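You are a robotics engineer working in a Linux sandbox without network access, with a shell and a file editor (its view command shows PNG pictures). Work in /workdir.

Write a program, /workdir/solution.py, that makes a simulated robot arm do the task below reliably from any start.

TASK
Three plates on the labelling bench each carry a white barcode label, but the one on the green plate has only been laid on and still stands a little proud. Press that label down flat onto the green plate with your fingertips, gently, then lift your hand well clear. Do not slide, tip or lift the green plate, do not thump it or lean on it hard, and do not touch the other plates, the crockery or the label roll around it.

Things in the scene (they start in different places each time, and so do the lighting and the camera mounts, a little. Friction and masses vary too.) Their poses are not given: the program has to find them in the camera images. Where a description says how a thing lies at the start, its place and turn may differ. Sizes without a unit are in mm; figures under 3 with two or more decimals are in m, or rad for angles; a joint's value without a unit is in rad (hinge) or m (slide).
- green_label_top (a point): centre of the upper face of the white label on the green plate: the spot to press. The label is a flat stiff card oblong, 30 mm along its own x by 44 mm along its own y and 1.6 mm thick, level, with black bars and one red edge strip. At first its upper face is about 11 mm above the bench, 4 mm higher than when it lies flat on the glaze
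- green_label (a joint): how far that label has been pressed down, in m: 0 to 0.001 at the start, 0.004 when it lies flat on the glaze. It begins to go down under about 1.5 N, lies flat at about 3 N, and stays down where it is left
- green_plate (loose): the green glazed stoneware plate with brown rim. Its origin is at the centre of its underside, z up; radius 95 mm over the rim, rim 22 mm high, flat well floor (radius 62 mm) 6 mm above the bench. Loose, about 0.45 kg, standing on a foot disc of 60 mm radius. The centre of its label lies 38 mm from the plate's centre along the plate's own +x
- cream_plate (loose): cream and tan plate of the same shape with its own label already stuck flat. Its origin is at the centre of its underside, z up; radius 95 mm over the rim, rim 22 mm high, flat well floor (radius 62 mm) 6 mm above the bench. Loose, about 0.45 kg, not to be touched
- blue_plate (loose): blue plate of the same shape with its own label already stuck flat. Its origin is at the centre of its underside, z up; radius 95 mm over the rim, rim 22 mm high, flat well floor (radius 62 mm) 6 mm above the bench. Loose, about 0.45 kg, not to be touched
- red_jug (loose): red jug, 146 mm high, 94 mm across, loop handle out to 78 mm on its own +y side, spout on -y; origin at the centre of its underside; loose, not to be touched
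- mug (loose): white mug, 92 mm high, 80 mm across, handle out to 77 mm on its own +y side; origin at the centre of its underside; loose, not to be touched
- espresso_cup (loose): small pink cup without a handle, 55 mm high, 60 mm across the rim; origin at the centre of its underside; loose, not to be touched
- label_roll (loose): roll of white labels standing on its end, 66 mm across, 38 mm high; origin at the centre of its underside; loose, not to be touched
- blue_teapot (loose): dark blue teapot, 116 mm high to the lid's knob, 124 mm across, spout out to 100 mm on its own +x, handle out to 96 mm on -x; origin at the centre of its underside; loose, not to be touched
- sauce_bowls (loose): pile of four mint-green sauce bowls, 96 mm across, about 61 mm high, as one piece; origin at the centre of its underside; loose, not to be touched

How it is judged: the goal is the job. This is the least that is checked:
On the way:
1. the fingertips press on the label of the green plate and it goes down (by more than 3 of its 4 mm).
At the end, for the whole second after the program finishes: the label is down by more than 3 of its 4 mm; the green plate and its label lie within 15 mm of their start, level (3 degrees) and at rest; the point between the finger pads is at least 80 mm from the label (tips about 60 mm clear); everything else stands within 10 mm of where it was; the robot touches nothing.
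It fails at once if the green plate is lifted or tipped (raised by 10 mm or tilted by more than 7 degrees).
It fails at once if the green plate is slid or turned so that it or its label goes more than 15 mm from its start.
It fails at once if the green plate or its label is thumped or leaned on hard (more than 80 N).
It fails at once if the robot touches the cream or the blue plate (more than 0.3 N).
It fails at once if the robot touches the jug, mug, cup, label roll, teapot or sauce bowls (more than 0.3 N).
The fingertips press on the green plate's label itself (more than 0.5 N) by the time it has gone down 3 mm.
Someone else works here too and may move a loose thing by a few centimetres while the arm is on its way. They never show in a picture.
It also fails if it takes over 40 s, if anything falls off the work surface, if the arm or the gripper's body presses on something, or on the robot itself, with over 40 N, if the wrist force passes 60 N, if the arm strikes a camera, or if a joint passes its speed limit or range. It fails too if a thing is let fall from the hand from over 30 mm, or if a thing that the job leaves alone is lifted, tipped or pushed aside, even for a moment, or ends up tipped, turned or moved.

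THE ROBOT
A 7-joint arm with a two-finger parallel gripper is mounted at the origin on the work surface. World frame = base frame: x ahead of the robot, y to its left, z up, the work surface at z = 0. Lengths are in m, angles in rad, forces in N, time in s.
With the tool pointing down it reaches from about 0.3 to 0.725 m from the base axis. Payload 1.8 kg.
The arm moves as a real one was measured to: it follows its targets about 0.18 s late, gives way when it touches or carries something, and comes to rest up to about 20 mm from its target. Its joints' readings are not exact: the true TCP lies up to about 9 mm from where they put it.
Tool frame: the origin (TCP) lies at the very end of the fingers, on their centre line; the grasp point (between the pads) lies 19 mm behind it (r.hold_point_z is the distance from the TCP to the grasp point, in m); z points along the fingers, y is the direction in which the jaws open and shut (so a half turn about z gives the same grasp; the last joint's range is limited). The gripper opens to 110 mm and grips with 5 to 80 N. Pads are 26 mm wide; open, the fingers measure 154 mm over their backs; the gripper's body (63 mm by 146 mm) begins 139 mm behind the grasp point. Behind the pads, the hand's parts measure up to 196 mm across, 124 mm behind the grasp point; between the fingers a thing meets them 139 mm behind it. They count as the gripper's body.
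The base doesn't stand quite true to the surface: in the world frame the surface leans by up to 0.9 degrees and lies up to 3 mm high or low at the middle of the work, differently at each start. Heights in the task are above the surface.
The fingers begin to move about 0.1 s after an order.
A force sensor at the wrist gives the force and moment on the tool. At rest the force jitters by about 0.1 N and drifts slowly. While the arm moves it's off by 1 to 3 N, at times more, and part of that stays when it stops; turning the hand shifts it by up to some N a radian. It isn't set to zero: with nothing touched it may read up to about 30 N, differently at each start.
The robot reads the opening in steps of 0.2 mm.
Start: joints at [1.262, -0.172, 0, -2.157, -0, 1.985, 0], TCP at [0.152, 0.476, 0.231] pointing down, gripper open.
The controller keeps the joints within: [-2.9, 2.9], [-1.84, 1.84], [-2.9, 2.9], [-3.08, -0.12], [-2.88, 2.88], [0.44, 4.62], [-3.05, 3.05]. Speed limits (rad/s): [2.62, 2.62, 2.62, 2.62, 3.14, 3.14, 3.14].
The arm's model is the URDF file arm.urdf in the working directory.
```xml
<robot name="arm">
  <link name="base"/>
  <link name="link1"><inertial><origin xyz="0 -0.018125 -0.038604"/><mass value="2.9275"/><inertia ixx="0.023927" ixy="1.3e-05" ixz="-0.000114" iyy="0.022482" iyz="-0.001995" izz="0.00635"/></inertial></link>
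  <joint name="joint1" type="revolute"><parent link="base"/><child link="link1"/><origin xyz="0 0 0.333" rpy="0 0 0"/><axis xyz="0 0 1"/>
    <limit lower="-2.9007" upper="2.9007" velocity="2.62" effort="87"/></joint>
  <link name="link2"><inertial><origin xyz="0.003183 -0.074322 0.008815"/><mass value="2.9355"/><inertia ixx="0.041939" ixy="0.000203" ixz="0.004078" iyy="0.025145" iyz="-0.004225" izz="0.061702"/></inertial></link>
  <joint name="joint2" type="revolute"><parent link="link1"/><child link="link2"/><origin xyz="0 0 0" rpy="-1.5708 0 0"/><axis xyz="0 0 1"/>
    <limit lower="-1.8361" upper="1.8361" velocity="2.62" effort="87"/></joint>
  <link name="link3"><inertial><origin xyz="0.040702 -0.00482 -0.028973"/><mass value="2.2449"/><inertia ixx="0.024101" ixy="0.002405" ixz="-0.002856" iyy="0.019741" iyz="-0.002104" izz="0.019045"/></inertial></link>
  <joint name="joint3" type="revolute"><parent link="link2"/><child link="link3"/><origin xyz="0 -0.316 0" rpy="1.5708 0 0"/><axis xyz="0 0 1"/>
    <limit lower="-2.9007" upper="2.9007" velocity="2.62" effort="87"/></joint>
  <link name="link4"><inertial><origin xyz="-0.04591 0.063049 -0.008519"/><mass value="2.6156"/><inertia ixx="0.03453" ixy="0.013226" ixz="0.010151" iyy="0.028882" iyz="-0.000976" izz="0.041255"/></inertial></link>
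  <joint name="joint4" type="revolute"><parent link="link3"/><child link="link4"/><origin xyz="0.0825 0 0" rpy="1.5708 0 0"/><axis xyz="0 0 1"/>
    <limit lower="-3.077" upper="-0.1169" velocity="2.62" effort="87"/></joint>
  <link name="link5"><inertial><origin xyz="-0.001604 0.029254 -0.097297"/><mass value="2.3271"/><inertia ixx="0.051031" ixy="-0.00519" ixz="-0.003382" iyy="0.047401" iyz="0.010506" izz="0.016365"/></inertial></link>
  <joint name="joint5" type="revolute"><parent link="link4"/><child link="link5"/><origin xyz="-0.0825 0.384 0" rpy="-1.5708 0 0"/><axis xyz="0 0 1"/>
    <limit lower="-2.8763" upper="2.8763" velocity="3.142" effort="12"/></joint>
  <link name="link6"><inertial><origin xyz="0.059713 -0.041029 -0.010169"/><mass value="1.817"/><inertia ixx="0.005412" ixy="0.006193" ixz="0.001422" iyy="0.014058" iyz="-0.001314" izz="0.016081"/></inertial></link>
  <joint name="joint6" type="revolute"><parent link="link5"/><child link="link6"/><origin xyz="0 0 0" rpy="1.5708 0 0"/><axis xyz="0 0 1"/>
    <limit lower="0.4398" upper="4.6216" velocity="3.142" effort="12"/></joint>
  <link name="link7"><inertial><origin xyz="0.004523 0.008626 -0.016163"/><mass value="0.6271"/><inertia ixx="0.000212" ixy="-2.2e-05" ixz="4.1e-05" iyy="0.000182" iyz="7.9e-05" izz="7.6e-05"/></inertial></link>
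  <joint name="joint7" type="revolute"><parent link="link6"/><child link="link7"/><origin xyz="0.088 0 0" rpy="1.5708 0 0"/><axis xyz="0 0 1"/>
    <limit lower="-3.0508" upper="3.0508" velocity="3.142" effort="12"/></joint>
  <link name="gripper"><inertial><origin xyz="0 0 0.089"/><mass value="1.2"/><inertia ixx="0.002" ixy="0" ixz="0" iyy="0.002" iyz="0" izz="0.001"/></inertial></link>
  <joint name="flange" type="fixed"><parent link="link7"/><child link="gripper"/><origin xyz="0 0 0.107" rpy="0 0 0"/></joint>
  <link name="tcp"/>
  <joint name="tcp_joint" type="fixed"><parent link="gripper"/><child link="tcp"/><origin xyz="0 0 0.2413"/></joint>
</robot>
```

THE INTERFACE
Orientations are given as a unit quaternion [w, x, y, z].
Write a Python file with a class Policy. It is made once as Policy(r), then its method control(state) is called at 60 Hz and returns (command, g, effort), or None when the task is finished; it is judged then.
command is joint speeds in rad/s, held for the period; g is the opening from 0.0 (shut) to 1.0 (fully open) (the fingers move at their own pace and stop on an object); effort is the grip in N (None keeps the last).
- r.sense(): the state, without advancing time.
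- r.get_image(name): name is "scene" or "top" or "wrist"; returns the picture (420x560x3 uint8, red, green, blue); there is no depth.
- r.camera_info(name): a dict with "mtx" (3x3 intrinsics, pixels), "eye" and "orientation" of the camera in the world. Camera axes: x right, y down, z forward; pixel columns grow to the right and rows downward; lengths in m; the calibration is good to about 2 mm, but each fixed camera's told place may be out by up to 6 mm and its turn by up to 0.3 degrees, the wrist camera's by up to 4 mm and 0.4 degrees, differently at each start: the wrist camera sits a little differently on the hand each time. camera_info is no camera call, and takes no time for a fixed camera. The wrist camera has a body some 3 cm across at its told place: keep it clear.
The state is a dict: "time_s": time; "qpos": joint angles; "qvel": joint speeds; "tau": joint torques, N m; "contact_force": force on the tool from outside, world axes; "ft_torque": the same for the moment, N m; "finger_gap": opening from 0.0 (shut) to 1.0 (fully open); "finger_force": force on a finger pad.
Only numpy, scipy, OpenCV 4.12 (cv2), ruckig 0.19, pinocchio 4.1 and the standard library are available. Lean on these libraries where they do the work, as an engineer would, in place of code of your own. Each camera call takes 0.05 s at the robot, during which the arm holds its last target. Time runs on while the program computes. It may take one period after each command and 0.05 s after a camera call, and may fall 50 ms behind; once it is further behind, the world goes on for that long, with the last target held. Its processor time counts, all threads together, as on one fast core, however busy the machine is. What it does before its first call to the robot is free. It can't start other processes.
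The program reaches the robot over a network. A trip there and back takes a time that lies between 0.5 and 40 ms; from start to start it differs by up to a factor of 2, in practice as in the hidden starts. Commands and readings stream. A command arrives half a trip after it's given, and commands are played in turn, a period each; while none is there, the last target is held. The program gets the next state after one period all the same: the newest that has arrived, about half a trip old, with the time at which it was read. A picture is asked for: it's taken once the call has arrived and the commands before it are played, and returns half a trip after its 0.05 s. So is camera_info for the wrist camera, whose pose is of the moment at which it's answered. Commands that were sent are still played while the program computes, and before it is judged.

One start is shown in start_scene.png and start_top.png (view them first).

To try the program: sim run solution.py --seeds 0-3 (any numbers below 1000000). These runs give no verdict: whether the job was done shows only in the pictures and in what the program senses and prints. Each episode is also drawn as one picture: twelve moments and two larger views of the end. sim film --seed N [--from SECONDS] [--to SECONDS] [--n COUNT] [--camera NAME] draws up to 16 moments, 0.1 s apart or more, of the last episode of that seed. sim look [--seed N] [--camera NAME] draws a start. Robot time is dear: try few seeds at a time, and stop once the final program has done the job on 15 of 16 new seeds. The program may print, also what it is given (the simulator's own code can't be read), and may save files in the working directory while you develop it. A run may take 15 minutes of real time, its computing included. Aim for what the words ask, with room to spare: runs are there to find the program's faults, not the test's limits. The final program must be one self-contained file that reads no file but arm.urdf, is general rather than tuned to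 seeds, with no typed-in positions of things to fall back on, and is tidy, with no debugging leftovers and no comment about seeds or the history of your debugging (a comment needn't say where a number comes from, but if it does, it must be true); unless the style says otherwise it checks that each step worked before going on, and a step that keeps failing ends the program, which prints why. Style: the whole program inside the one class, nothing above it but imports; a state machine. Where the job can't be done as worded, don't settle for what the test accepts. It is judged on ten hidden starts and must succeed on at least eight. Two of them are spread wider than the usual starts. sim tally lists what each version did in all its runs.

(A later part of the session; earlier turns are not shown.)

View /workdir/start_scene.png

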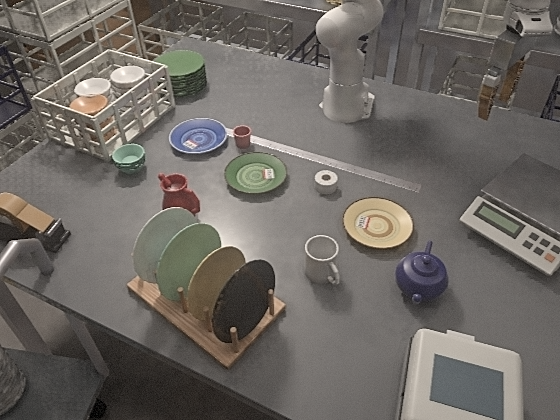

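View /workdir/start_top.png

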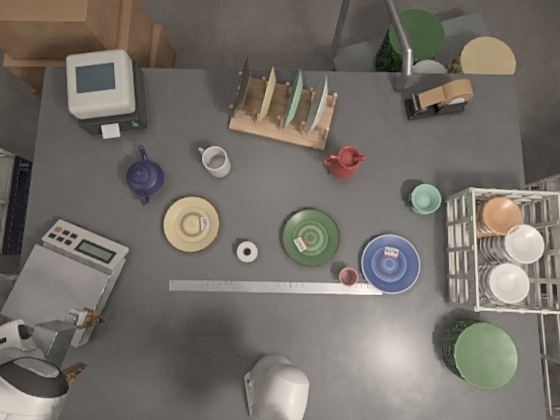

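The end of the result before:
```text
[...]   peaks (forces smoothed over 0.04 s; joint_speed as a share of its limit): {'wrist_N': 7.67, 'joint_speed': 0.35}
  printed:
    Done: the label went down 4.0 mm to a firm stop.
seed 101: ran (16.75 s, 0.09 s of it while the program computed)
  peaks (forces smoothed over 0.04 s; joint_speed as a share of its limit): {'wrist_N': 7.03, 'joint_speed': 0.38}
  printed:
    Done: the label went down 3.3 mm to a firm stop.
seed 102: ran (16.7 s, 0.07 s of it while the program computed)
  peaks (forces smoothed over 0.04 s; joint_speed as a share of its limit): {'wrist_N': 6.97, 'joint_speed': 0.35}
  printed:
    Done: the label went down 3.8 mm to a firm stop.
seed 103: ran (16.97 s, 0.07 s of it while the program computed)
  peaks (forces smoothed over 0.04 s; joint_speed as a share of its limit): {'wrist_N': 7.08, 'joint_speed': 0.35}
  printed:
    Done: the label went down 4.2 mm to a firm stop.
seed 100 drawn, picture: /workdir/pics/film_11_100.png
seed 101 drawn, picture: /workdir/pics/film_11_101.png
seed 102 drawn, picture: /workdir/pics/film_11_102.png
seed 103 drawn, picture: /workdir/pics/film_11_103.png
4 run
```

```bash
cd /workdir; sim run solution.py --seeds 104-109
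```

View /workdir/pics/film_11_101.png

```text
seed 104: ran (14.0 s, 0.05 s of it while the program computed)
  peaks (forces smoothed over 0.04 s; joint_speed as a share of its limit): {'wrist_N': 6.93, 'joint_speed': 0.35}
  printed:
    Done: the label went down 3.4 mm to a firm stop.
seed 105: ran (15.17 s, 0.15 s of it while the program computed)
  peaks (forces smoothed over 0.04 s; joint_speed as a share of its limit): {'wrist_N': 7.16, 'joint_speed': 0.36}
  printed:
    Done: the label went down 3.6 mm to a firm stop.
seed 106: ran (16.57 s, 0.12 s of it while the program computed)
  peaks (forces smoothed over 0.04 s; joint_speed as a share of its limit): {'wrist_N': 6.46, 'joint_speed': 0.35}
  printed:
    Done: the label went down 3.7 mm to a firm stop.
seed 107: ran (16.98 s, 0.07 s of it while the program computed)
  peaks (forces smoothed over 0.04 s; joint_speed as a share of its limit): {'wrist_N': 7.1, 'joint_speed': 0.46}
  printed:
    Done: the label went down 3.5 mm to a firm stop.
seed 108: ran (16.42 s, 0.08 s of it while the program computed)
  peaks (forces smoothed over 0.04 s; joint_speed as a share of its limit): {'wrist_N': 7.34, 'joint_speed': 0.5}
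  printed:
    Done: the label went down 4.3 mm to a firm stop.
seed 109: ran (15.97 s, 0.06 s of it while the program computed)
  peaks (forces smoothed over 0.04 s; joint_speed as a share of its limit): {'wrist_N': 7.38, 'joint_speed': 0.35}
  printed:
    Done: the label went down 3.5 mm to a firm stop.
seed 104 drawn, picture: /workdir/pics/film_17_104.png
seed 105 drawn, picture: /workdir/pics/film_17_105.png
seed 106 drawn, picture: /workdir/pics/film_17_106.png
seed 107 drawn, picture: /workdir/pics/film_17_107.png
seed 108 drawn, picture: /workdir/pics/film_17_108.png
seed 109 drawn, picture: /workdir/pics/film_17_109.png
6 run
```

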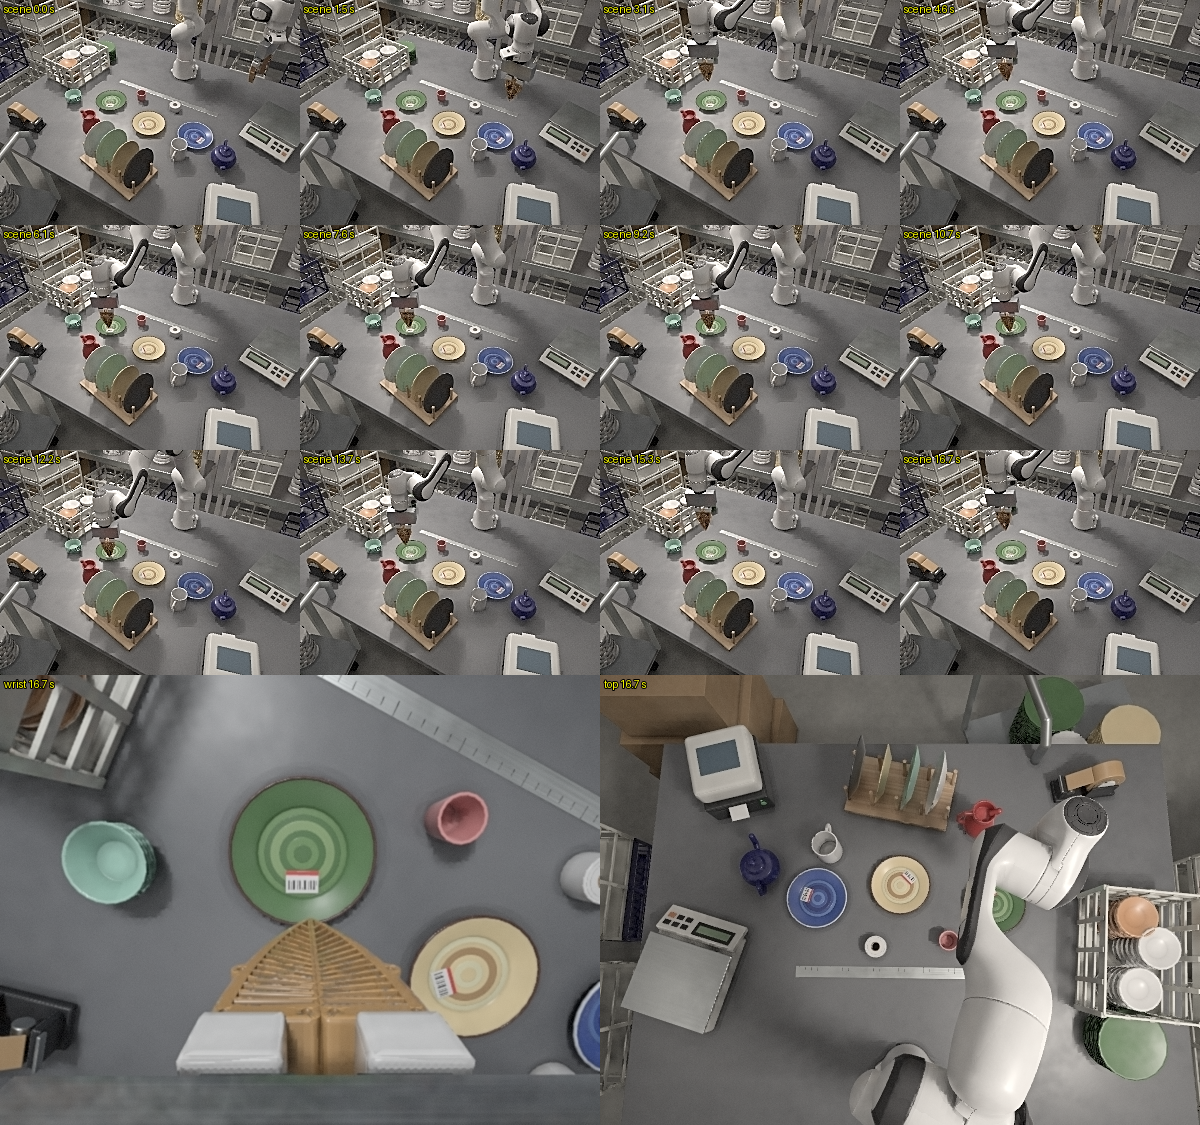

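```bash
cd /workdir; cat > dev/inj1.py <<'E'

Logged=Policy
class Policy(Logged):
    n=0; m=0
    def aim(s):
        nxt=yield from super().aim()
        if nxt=='LOWER' and not s.n: s.n=1; s.plate=s.plate+np.r_[0.04*s.unit(s.plate[2]+2.5),0]; print('  INJECT 40 mm before descent')
        return nxt
    def lower(s):
        nxt=yield from super().lower()
        if nxt=='PRESS' and not s.m:
            s.m=1; s.plate=s.plate+np.r_[0.03*s.unit(s.plate[2]+np.pi),0]; print('  INJECT 30 mm before creep')
            yield from s.move(s.pose_over_label(s.LOW_Z)); yield from s.settle(.004)
        return nxt
E
cat > dev/inj2.py <<'E'

Logged=Policy
class Policy(Logged):
    n=0
    def felt_stroke(s,h,l):
        x=super().felt_stroke(h,l); print('  real stroke',x); s.n+=1
        return 0.0 if s.n==1 else x
E
cat solution.py dev/tail.py dev/inj1.py > dev/fault1.py; cat solution.py dev/tail.py dev/inj2.py > dev/fault2.py; sim run dev/fault1.py --seeds 21; sim run dev/fault2.py --seeds 20
```

```text
seed 21: ran (30.87 s, 0.12 s of it while the program computed)
  peaks (forces smoothed over 0.04 s; joint_speed as a share of its limit): {'wrist_N': 7.09, 'joint_speed': 0.35}
  printed:
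    0.0 SURVEY tip [0.1518 0.476  0.2298] tip-label None dF [0. 0. 0.]
    0.1 AIM tip [0.1518 0.476  0.2298] tip-label [-303.9  713.1] dF [-0.  0.  0.]
      track AIM 15.2 [ 0.471  -0.2853  2.071 ]
      INJECT 40 mm before descent
    3.08 LOWER tip [ 0.4582 -0.2294  0.2108] tip-label [11.  62.1] dF [0. 0. 0.]
      track LOWER None [ 0.4654 -0.3249  2.071 ]
    LOWER: the label is no longer under the fingertips; going on with LIFT.
    6.28 LIFT tip [ 0.4471 -0.2918  0.0455] tip-label [-0.1 -0.3] dF [ 0.2 -0.1  0.3]
    7.97 AIM tip [ 0.4453 -0.2901  0.2065] tip-label [-1.8  1.4] dF [0.9 0.6 0.9]
      track AIM 40.0 [ 0.4694 -0.285   2.074 ]
    AIM: the label is not where it was seen before; going on with AIM.
      track AIM 1.1 [ 0.4701 -0.2858  2.0701]
    9.68 LOWER tip [ 0.4475 -0.2516  0.2107] tip-label [-4.4  0.9] dF [0. 0. 0.]
      track LOWER 4.3 [ 0.4712 -0.2815  2.0759]
      INJECT 30 mm before creep
    14.76 PRESS tip [ 0.4687 -0.2752  0.0448] tip-label [ 1.5 -0.8] dF [-0.3 -0.2 -0.3]
      track PRESS 31.6 [ 0.4697 -0.2807  2.2053]
    PRESS: the label is no longer under the fingertips; going on with LIFT.
    15.78 LIFT tip [ 0.4652 -0.2728  0.041 ] tip-label [ 18.1 -22.7] dF [1.3 0.2 0.5]
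    17.52 AIM tip [ 0.4684 -0.2747  0.2031] tip-label [ 21.3 -24.6] dF [ 0.6 -0.1  0.5]
      track AIM 5.6 [ 0.4703 -0.2862  2.0716]
    18.66 LOWER tip [ 0.4457 -0.2468  0.2117] tip-label [-6.4  6. ] dF [0. 0. 0.]
      track LOWER 4.8 [ 0.4711 -0.2815  2.0733]
    22.02 PRESS tip [ 0.4534 -0.2468  0.0448] tip-label [0.7 1.3] dF [-0.  -0.1 -0.3]
      track PRESS 0.5 [ 0.4714 -0.2818  2.0706]
      track PRESS 0.8 [ 0.4714 -0.2812  2.0617]
      track PRESS 0.2 [ 0.4714 -0.281   2.0678]
    26.57 LIFT tip [ 0.4541 -0.2492  0.0148] tip-label [ 0.9 -1.6] dF [-1.7  1.4  6.7]
    28.45 VERIFY tip [ 0.4648 -0.2549  0.2017] tip-label [11.6 -7.3] dF [-0.   0.3  0.4]
      track VERIFY 6.1 [ 0.472  -0.2873  2.0543]
    Done: the label went down 4.1 mm to a firm stop.
    29.47 DONE tip [ 0.4522 -0.248   0.2122] tip-label [-2.2  5.7] dF [0.3 0.1 0. ]
    dev/log_1799218600384.pkl
seed 21 drawn, picture: /workdir/pics/film_18_21.png
1 run
seed 20: ran (27.0 s, 0.12 s of it while the program computed)
  peaks (forces smoothed over 0.04 s; joint_speed as a share of its limit): {'wrist_N': 7.68, 'joint_speed': 0.35}
  printed:
    0.0 SURVEY tip [0.1519 0.476  0.2298] tip-label None dF [0. 0. 0.]
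    0.1 AIM tip [0.1519 0.476  0.2298] tip-label [-201.9  241.4] dF [ 0. -0.  0.]
      track AIM 9.9 [ 0.3933  0.2605 -2.4776]
    2.17 LOWER tip [0.3486 0.2398 0.2111] tip-label [-14.8   2.6] dF [0. 0. 0.]
      track LOWER 3.5 [ 0.3906  0.2629 -2.4761]
    6.14 PRESS tip [0.3611 0.2389 0.0464] tip-label [ 0.4 -0.5] dF [ 0.1 -0.2 -0.2]
      track PRESS 0.1 [ 0.3907  0.2629 -2.4767]
      track PRESS 0.3 [ 0.3908  0.2633 -2.4735]
      track PRESS 0.2 [ 0.3907  0.2633 -2.4738]
      real stroke 0.004293153152438944
    10.68 LIFT tip [0.3608 0.2395 0.0072] tip-label [-0.  -0.2] dF [-1.9 -1.3  6.9]
    12.57 VERIFY tip [0.3688 0.245  0.1985] tip-label [8.  5.3] dF [-0.7  0.1 -0.1]
      track VERIFY 3.6 [ 0.3933  0.2606 -2.4776]
    VERIFY: the label gave 0.0 mm, not 3 to 4; going on with AIM.
    13.56 AIM tip [0.3604 0.2393 0.2117] tip-label [-3.   2.1] dF [-0.2  0.2  0.1]
      track AIM 0.1 [ 0.3934  0.2606 -2.48  ]
    14.12 LOWER tip [0.3613 0.2379 0.2117] tip-label [-2.1  0.7] dF [0. 0. 0.]
      track LOWER 3.3 [ 0.3911  0.2631 -2.4773]
    17.48 PRESS tip [0.3611 0.238  0.0457] tip-label [-0.1 -1.7] dF [ 0.1 -0.3  0.5]
      track PRESS 0.4 [ 0.3911  0.2634 -2.4792]
      track PRESS 0.1 [ 0.3911  0.2634 -2.4798]
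      track PRESS 0.2 [ 0.3909  0.2634 -2.4805]
      track PRESS 0.2 [ 0.3907  0.2635 -2.4797]
      real stroke 0.0003589293948821348
    22.61 LIFT tip [0.3618 0.2402 0.0072] tip-label [1. 0.] dF [-2.3 -1.3  7. ]
    24.54 VERIFY tip [0.3709 0.2462 0.2028] tip-label [10.1  6.1] dF [-0.3  0.3  0.2]
      track VERIFY 4.1 [ 0.3938  0.261  -2.4776]
    Done: pressed twice to the same firm stop, though no clear give was felt.
    25.57 DONE tip [0.3604 0.2393 0.2114] tip-label [-3.5  1.7] dF [ 0.1 -0.1 -0.1]
    dev/log_1799218619243.pkl
seed 20 drawn, picture: /workdir/pics/film_19_20.png
1 run
```

```bash
cd /workdir; sim run solution.py --seeds 110-115; sim tally; python3 - <<'E'
import cv2,glob,numpy as np
fs=sorted(glob.glob('pics/film_*_1[01]?.png'),key=lambda f:f[-7:])
T=[]
for f in fs:
    im=cv2.imread(f); T.append(np.hstack([im[:225,:300],im[450:675,900:1200],cv2.resize(im[675:,:600],(300,225))]))
print(len(T)); cv2.imwrite('dev/a.png',np.vstack([np.hstack(T[i:i+2]) for i in range(0,16,2)]))
E
```

View /workdir/dev/a.png

```text
seed 110: ran (15.57 s, 0.07 s of it while the program computed)
  peaks (forces smoothed over 0.04 s; joint_speed as a share of its limit): {'wrist_N': 7.54, 'joint_speed': 0.42}
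  printed:
    Done: the label went down 3.7 mm to a firm stop.
seed 111: ran (15.5 s, 0.07 s of it while the program computed)
  peaks (forces smoothed over 0.04 s; joint_speed as a share of its limit): {'wrist_N': 6.98, 'joint_speed': 0.35}
  printed:
    Done: the label went down 4.3 mm to a firm stop.
seed 112: ran (15.12 s, 0.07 s of it while the program computed)
  peaks (forces smoothed over 0.04 s; joint_speed as a share of its limit): {'wrist_N': 7.78, 'joint_speed': 0.47}
  printed:
    Done: the label went down 3.8 mm to a firm stop.
seed 113: ran (14.62 s, 0.07 s of it while the program computed)
  peaks (forces smoothed over 0.04 s; joint_speed as a share of its limit): {'wrist_N': 7.29, 'joint_speed': 0.57}
  printed:
    Done: the label went down 3.6 mm to a firm stop.
seed 114: ran (15.84 s, 0.05 s of it while the program computed)
  peaks (forces smoothed over 0.04 s; joint_speed as a share of its limit): {'wrist_N': 7.08, 'joint_speed': 0.36}
  printed:
    Done: the label went down 3.9 mm to a firm stop.
seed 115: ran (15.83 s, 0.05 s of it while the program computed)
  peaks (forces smoothed over 0.04 s; joint_speed as a share of its limit): {'wrist_N': 6.46, 'joint_speed': 0.35}
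  printed:
    Done: the label went down 3.4 mm to a firm stop.
seed 110 drawn, picture: /workdir/pics/film_25_110.png
seed 111 drawn, picture: /workdir/pics/film_25_111.png
seed 112 drawn, picture: /workdir/pics/film_25_112.png
seed 113 drawn, picture: /workdir/pics/film_25_113.png
seed 114 drawn, picture: /workdir/pics/film_25_114.png
seed 115 drawn, picture: /workdir/pics/film_25_115.png
6 run
version 1, dev/probe.py: 1 runs, on seeds 3; peak wrist force 1 N, highest fall 0 mm, largest shift of a thing to be left alone 0 mm
version 2, dev/logged.py: 2 runs, on seeds 3,12; peak wrist force 7 N, highest fall 0 mm, largest shift of a thing to be left alone 1 mm
version 3, dev/logged.py: 4 runs, on seeds 12,22-23,32; peak wrist force 7 N, highest fall 0 mm, largest shift of a thing to be left alone 1 mm
version 4, solution.py as it stands: 16 runs, on seeds 100-115; peak wrist force 8 N, highest fall 0 mm, largest shift of a thing to be left alone 1 mm
version 5, dev/fault1.py: 1 runs, on seeds 21; peak wrist force 7 N, highest fall 0 mm, largest shift of a thing to be left alone 2 mm
version 6, dev/fault2.py: 1 runs, on seeds 20; peak wrist force 8 N, highest fall 0 mm, largest shift of a thing to be left alone 1 mm
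16
```

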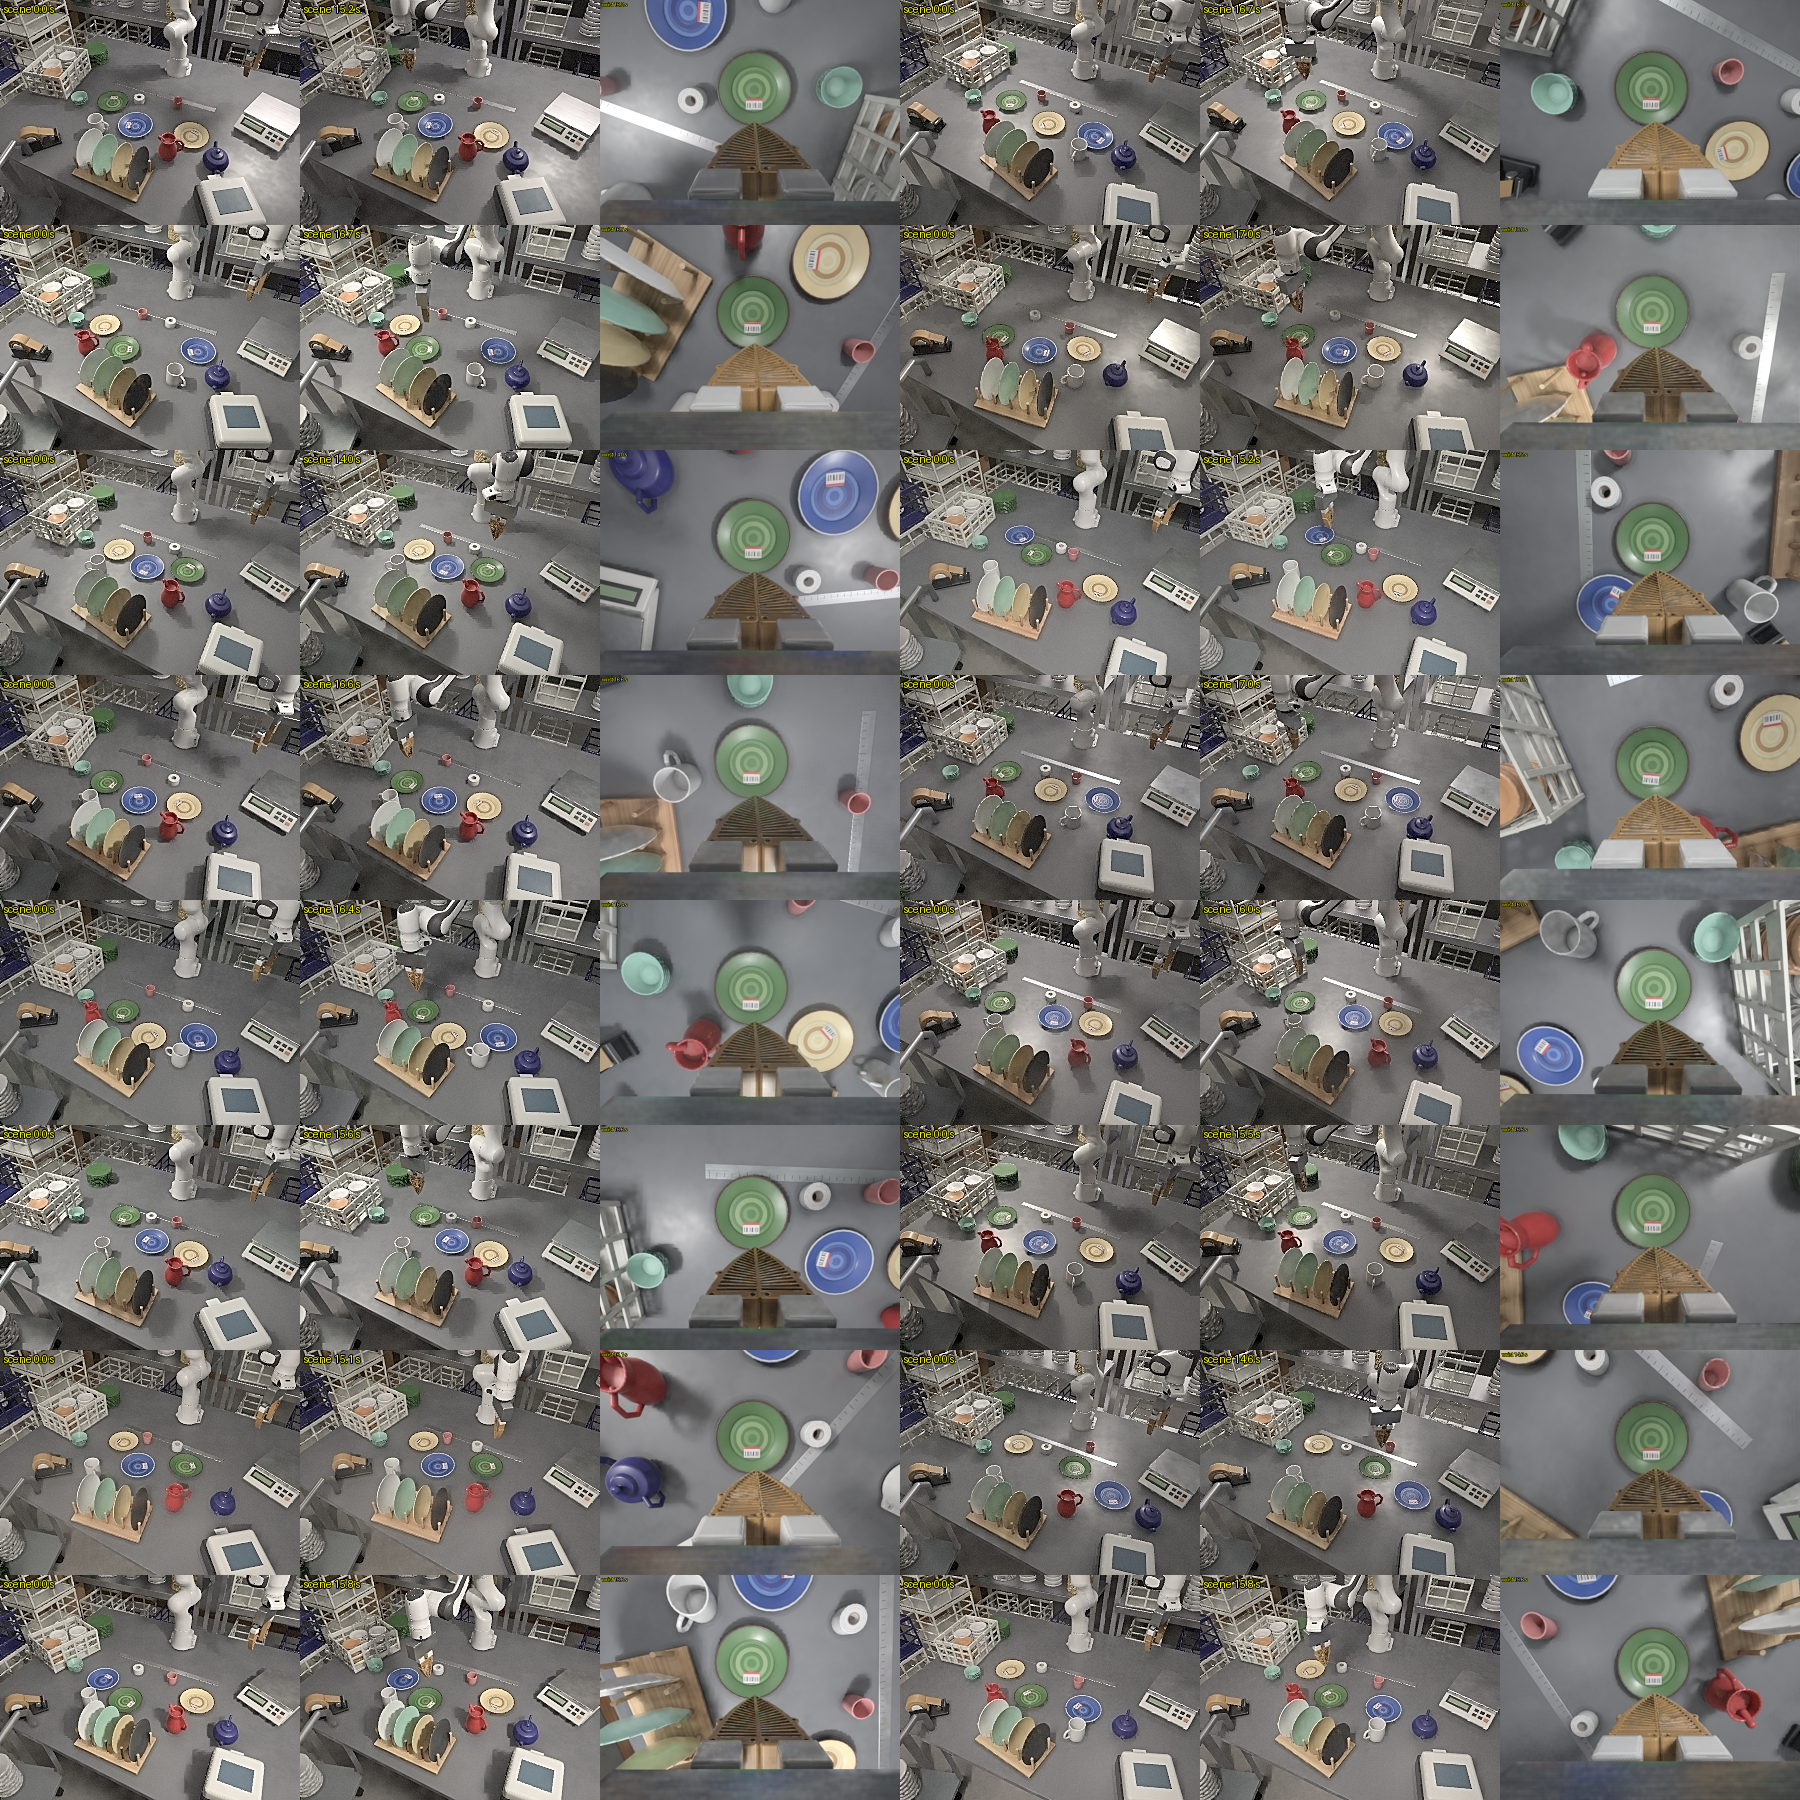

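```bash
cd /workdir; python3 - <<'E'
import pickle,glob,numpy as np
np.set_printoptions(precision=2,suppress=True,linewidth=200)
for n in sorted(glob.glob('dev/log_*.pkl')):
    log,shots=pickle.load(open(n,'rb'))
    st=[l[0] for l in log]; i=[k for k in range(1,len(st)) if st[k-1]=='PRESS' and st[k]=='LIFT'][-1]
    F=np.array([l[1]['contact_force']-l[6] for l in log]);P=np.array([l[2] for l in log])*1e3
    a=i
    while F[a,2]>1.2:a-=1
    b=i
    while F[b,2]>0.7:b+=1
    print(n,'lateral in press',P[i,:2]-P[a,:2],'in release',P[b,:2]-P[i,:2],'dz',round(P[b,2]-P[i,2],2),'Flat',np.hypot(*F[a:b,:2].T).max().round(1))
    if '600384' in n:
        for k in list(range(a,i,8))+list(range(i,b+8,2)): print('   ',st[k],P[k]-P[a],F[k])
E
```

```text
dev/log_1799218381522.pkl lateral in press [ 0.28 -0.24] in release [ 0.7  -0.46] dz 0.69 Flat 2.9
dev/log_1799218381794.pkl lateral in press [0.25 0.07] in release [0.88 0.25] dz 0.74 Flat 2.3
dev/log_1799218382999.pkl lateral in press [ 0.37 -0.33] in release [ 0.76 -0.71] dz 0.65 Flat 2.0
dev/log_1799218600384.pkl lateral in press [ 1.46 -0.83] in release [ 0.96 -0.52] dz 0.63 Flat 2.7
    PRESS [0. 0. 0.] [-0.05  0.45  0.36]
    PRESS [ 0.14 -0.1  -1.52] [-0.45  0.44  1.44]
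    PRESS [ 0.14 -0.1  -1.69] [-0.68  0.47  1.89]
    PRESS [ 0.15 -0.12 -2.51] [-0.61  0.81  2.46]
    PRESS [ 0.16 -0.12 -3.92] [-0.93  0.72  2.97]
    PRESS [ 0.2  -0.15 -5.3 ] [-1.86  1.02  6.37]
    PRESS [ 0.59 -0.36 -5.16] [-1.18  0.98  4.68]
    PRESS [ 0.67 -0.39 -5.2 ] [-1.3   1.03  5.  ]
    PRESS [ 0.8  -0.47 -5.22] [-1.38  1.21  5.2 ]
    PRESS [ 0.96 -0.57 -5.26] [-1.52  1.44  5.66]
    PRESS [ 1.11 -0.64 -5.27] [-1.62  1.35  6.14]
    PRESS [ 1.22 -0.71 -5.3 ] [-1.68  1.34  6.28]
    PRESS [ 1.31 -0.75 -5.31] [-1.79  1.29  6.43]
    PRESS [ 1.39 -0.79 -5.33] [-1.64  1.23  6.71]
    LIFT [ 1.46 -0.83 -5.33] [-1.69  1.37  6.76]
    LIFT [ 1.47 -0.84 -5.34] [-1.67  1.36  6.89]
    LIFT [ 1.47 -0.84 -5.35] [-1.67  1.38  6.85]
    LIFT [ 1.49 -0.86 -5.35] [-1.71  1.3   6.75]
    LIFT [ 1.5  -0.86 -5.35] [-1.81  1.34  6.75]
    LIFT [ 1.51 -0.87 -5.35] [-1.76  1.43  6.8 ]
    LIFT [ 1.52 -0.87 -5.34] [-1.73  1.34  6.73]
    LIFT [ 1.51 -0.85 -5.34] [-1.68  1.3   6.83]
    LIFT [ 1.51 -0.85 -5.35] [-1.71  1.36  6.72]
    LIFT [ 1.53 -0.88 -5.33] [-1.93  1.42  6.61]
    LIFT [ 1.58 -0.9  -5.3 ] [-2.2   1.59  6.28]
    LIFT [ 1.7  -0.98 -5.21] [-1.86  1.47  5.32]
    LIFT [ 1.91 -1.08 -5.07] [-1.63  1.06  3.76]
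    LIFT [ 2.14 -1.21 -4.9 ] [-1.23  0.88  1.96]
    LIFT [ 2.42 -1.35 -4.71] [-0.99  0.39  0.22]
    LIFT [ 2.88 -1.63 -4.37] [-1.37  0.13  0.13]
    LIFT [ 3.66 -2.03 -3.79] [-0.34  0.26  0.2 ]
    LIFT [ 4.75 -2.64 -2.84] [-0.51  0.2  -0.3 ]
dev/log_1799218619243.pkl lateral in press [0.14 0.11] in release [0.72 0.47] dz 0.56 Flat 2.8
```

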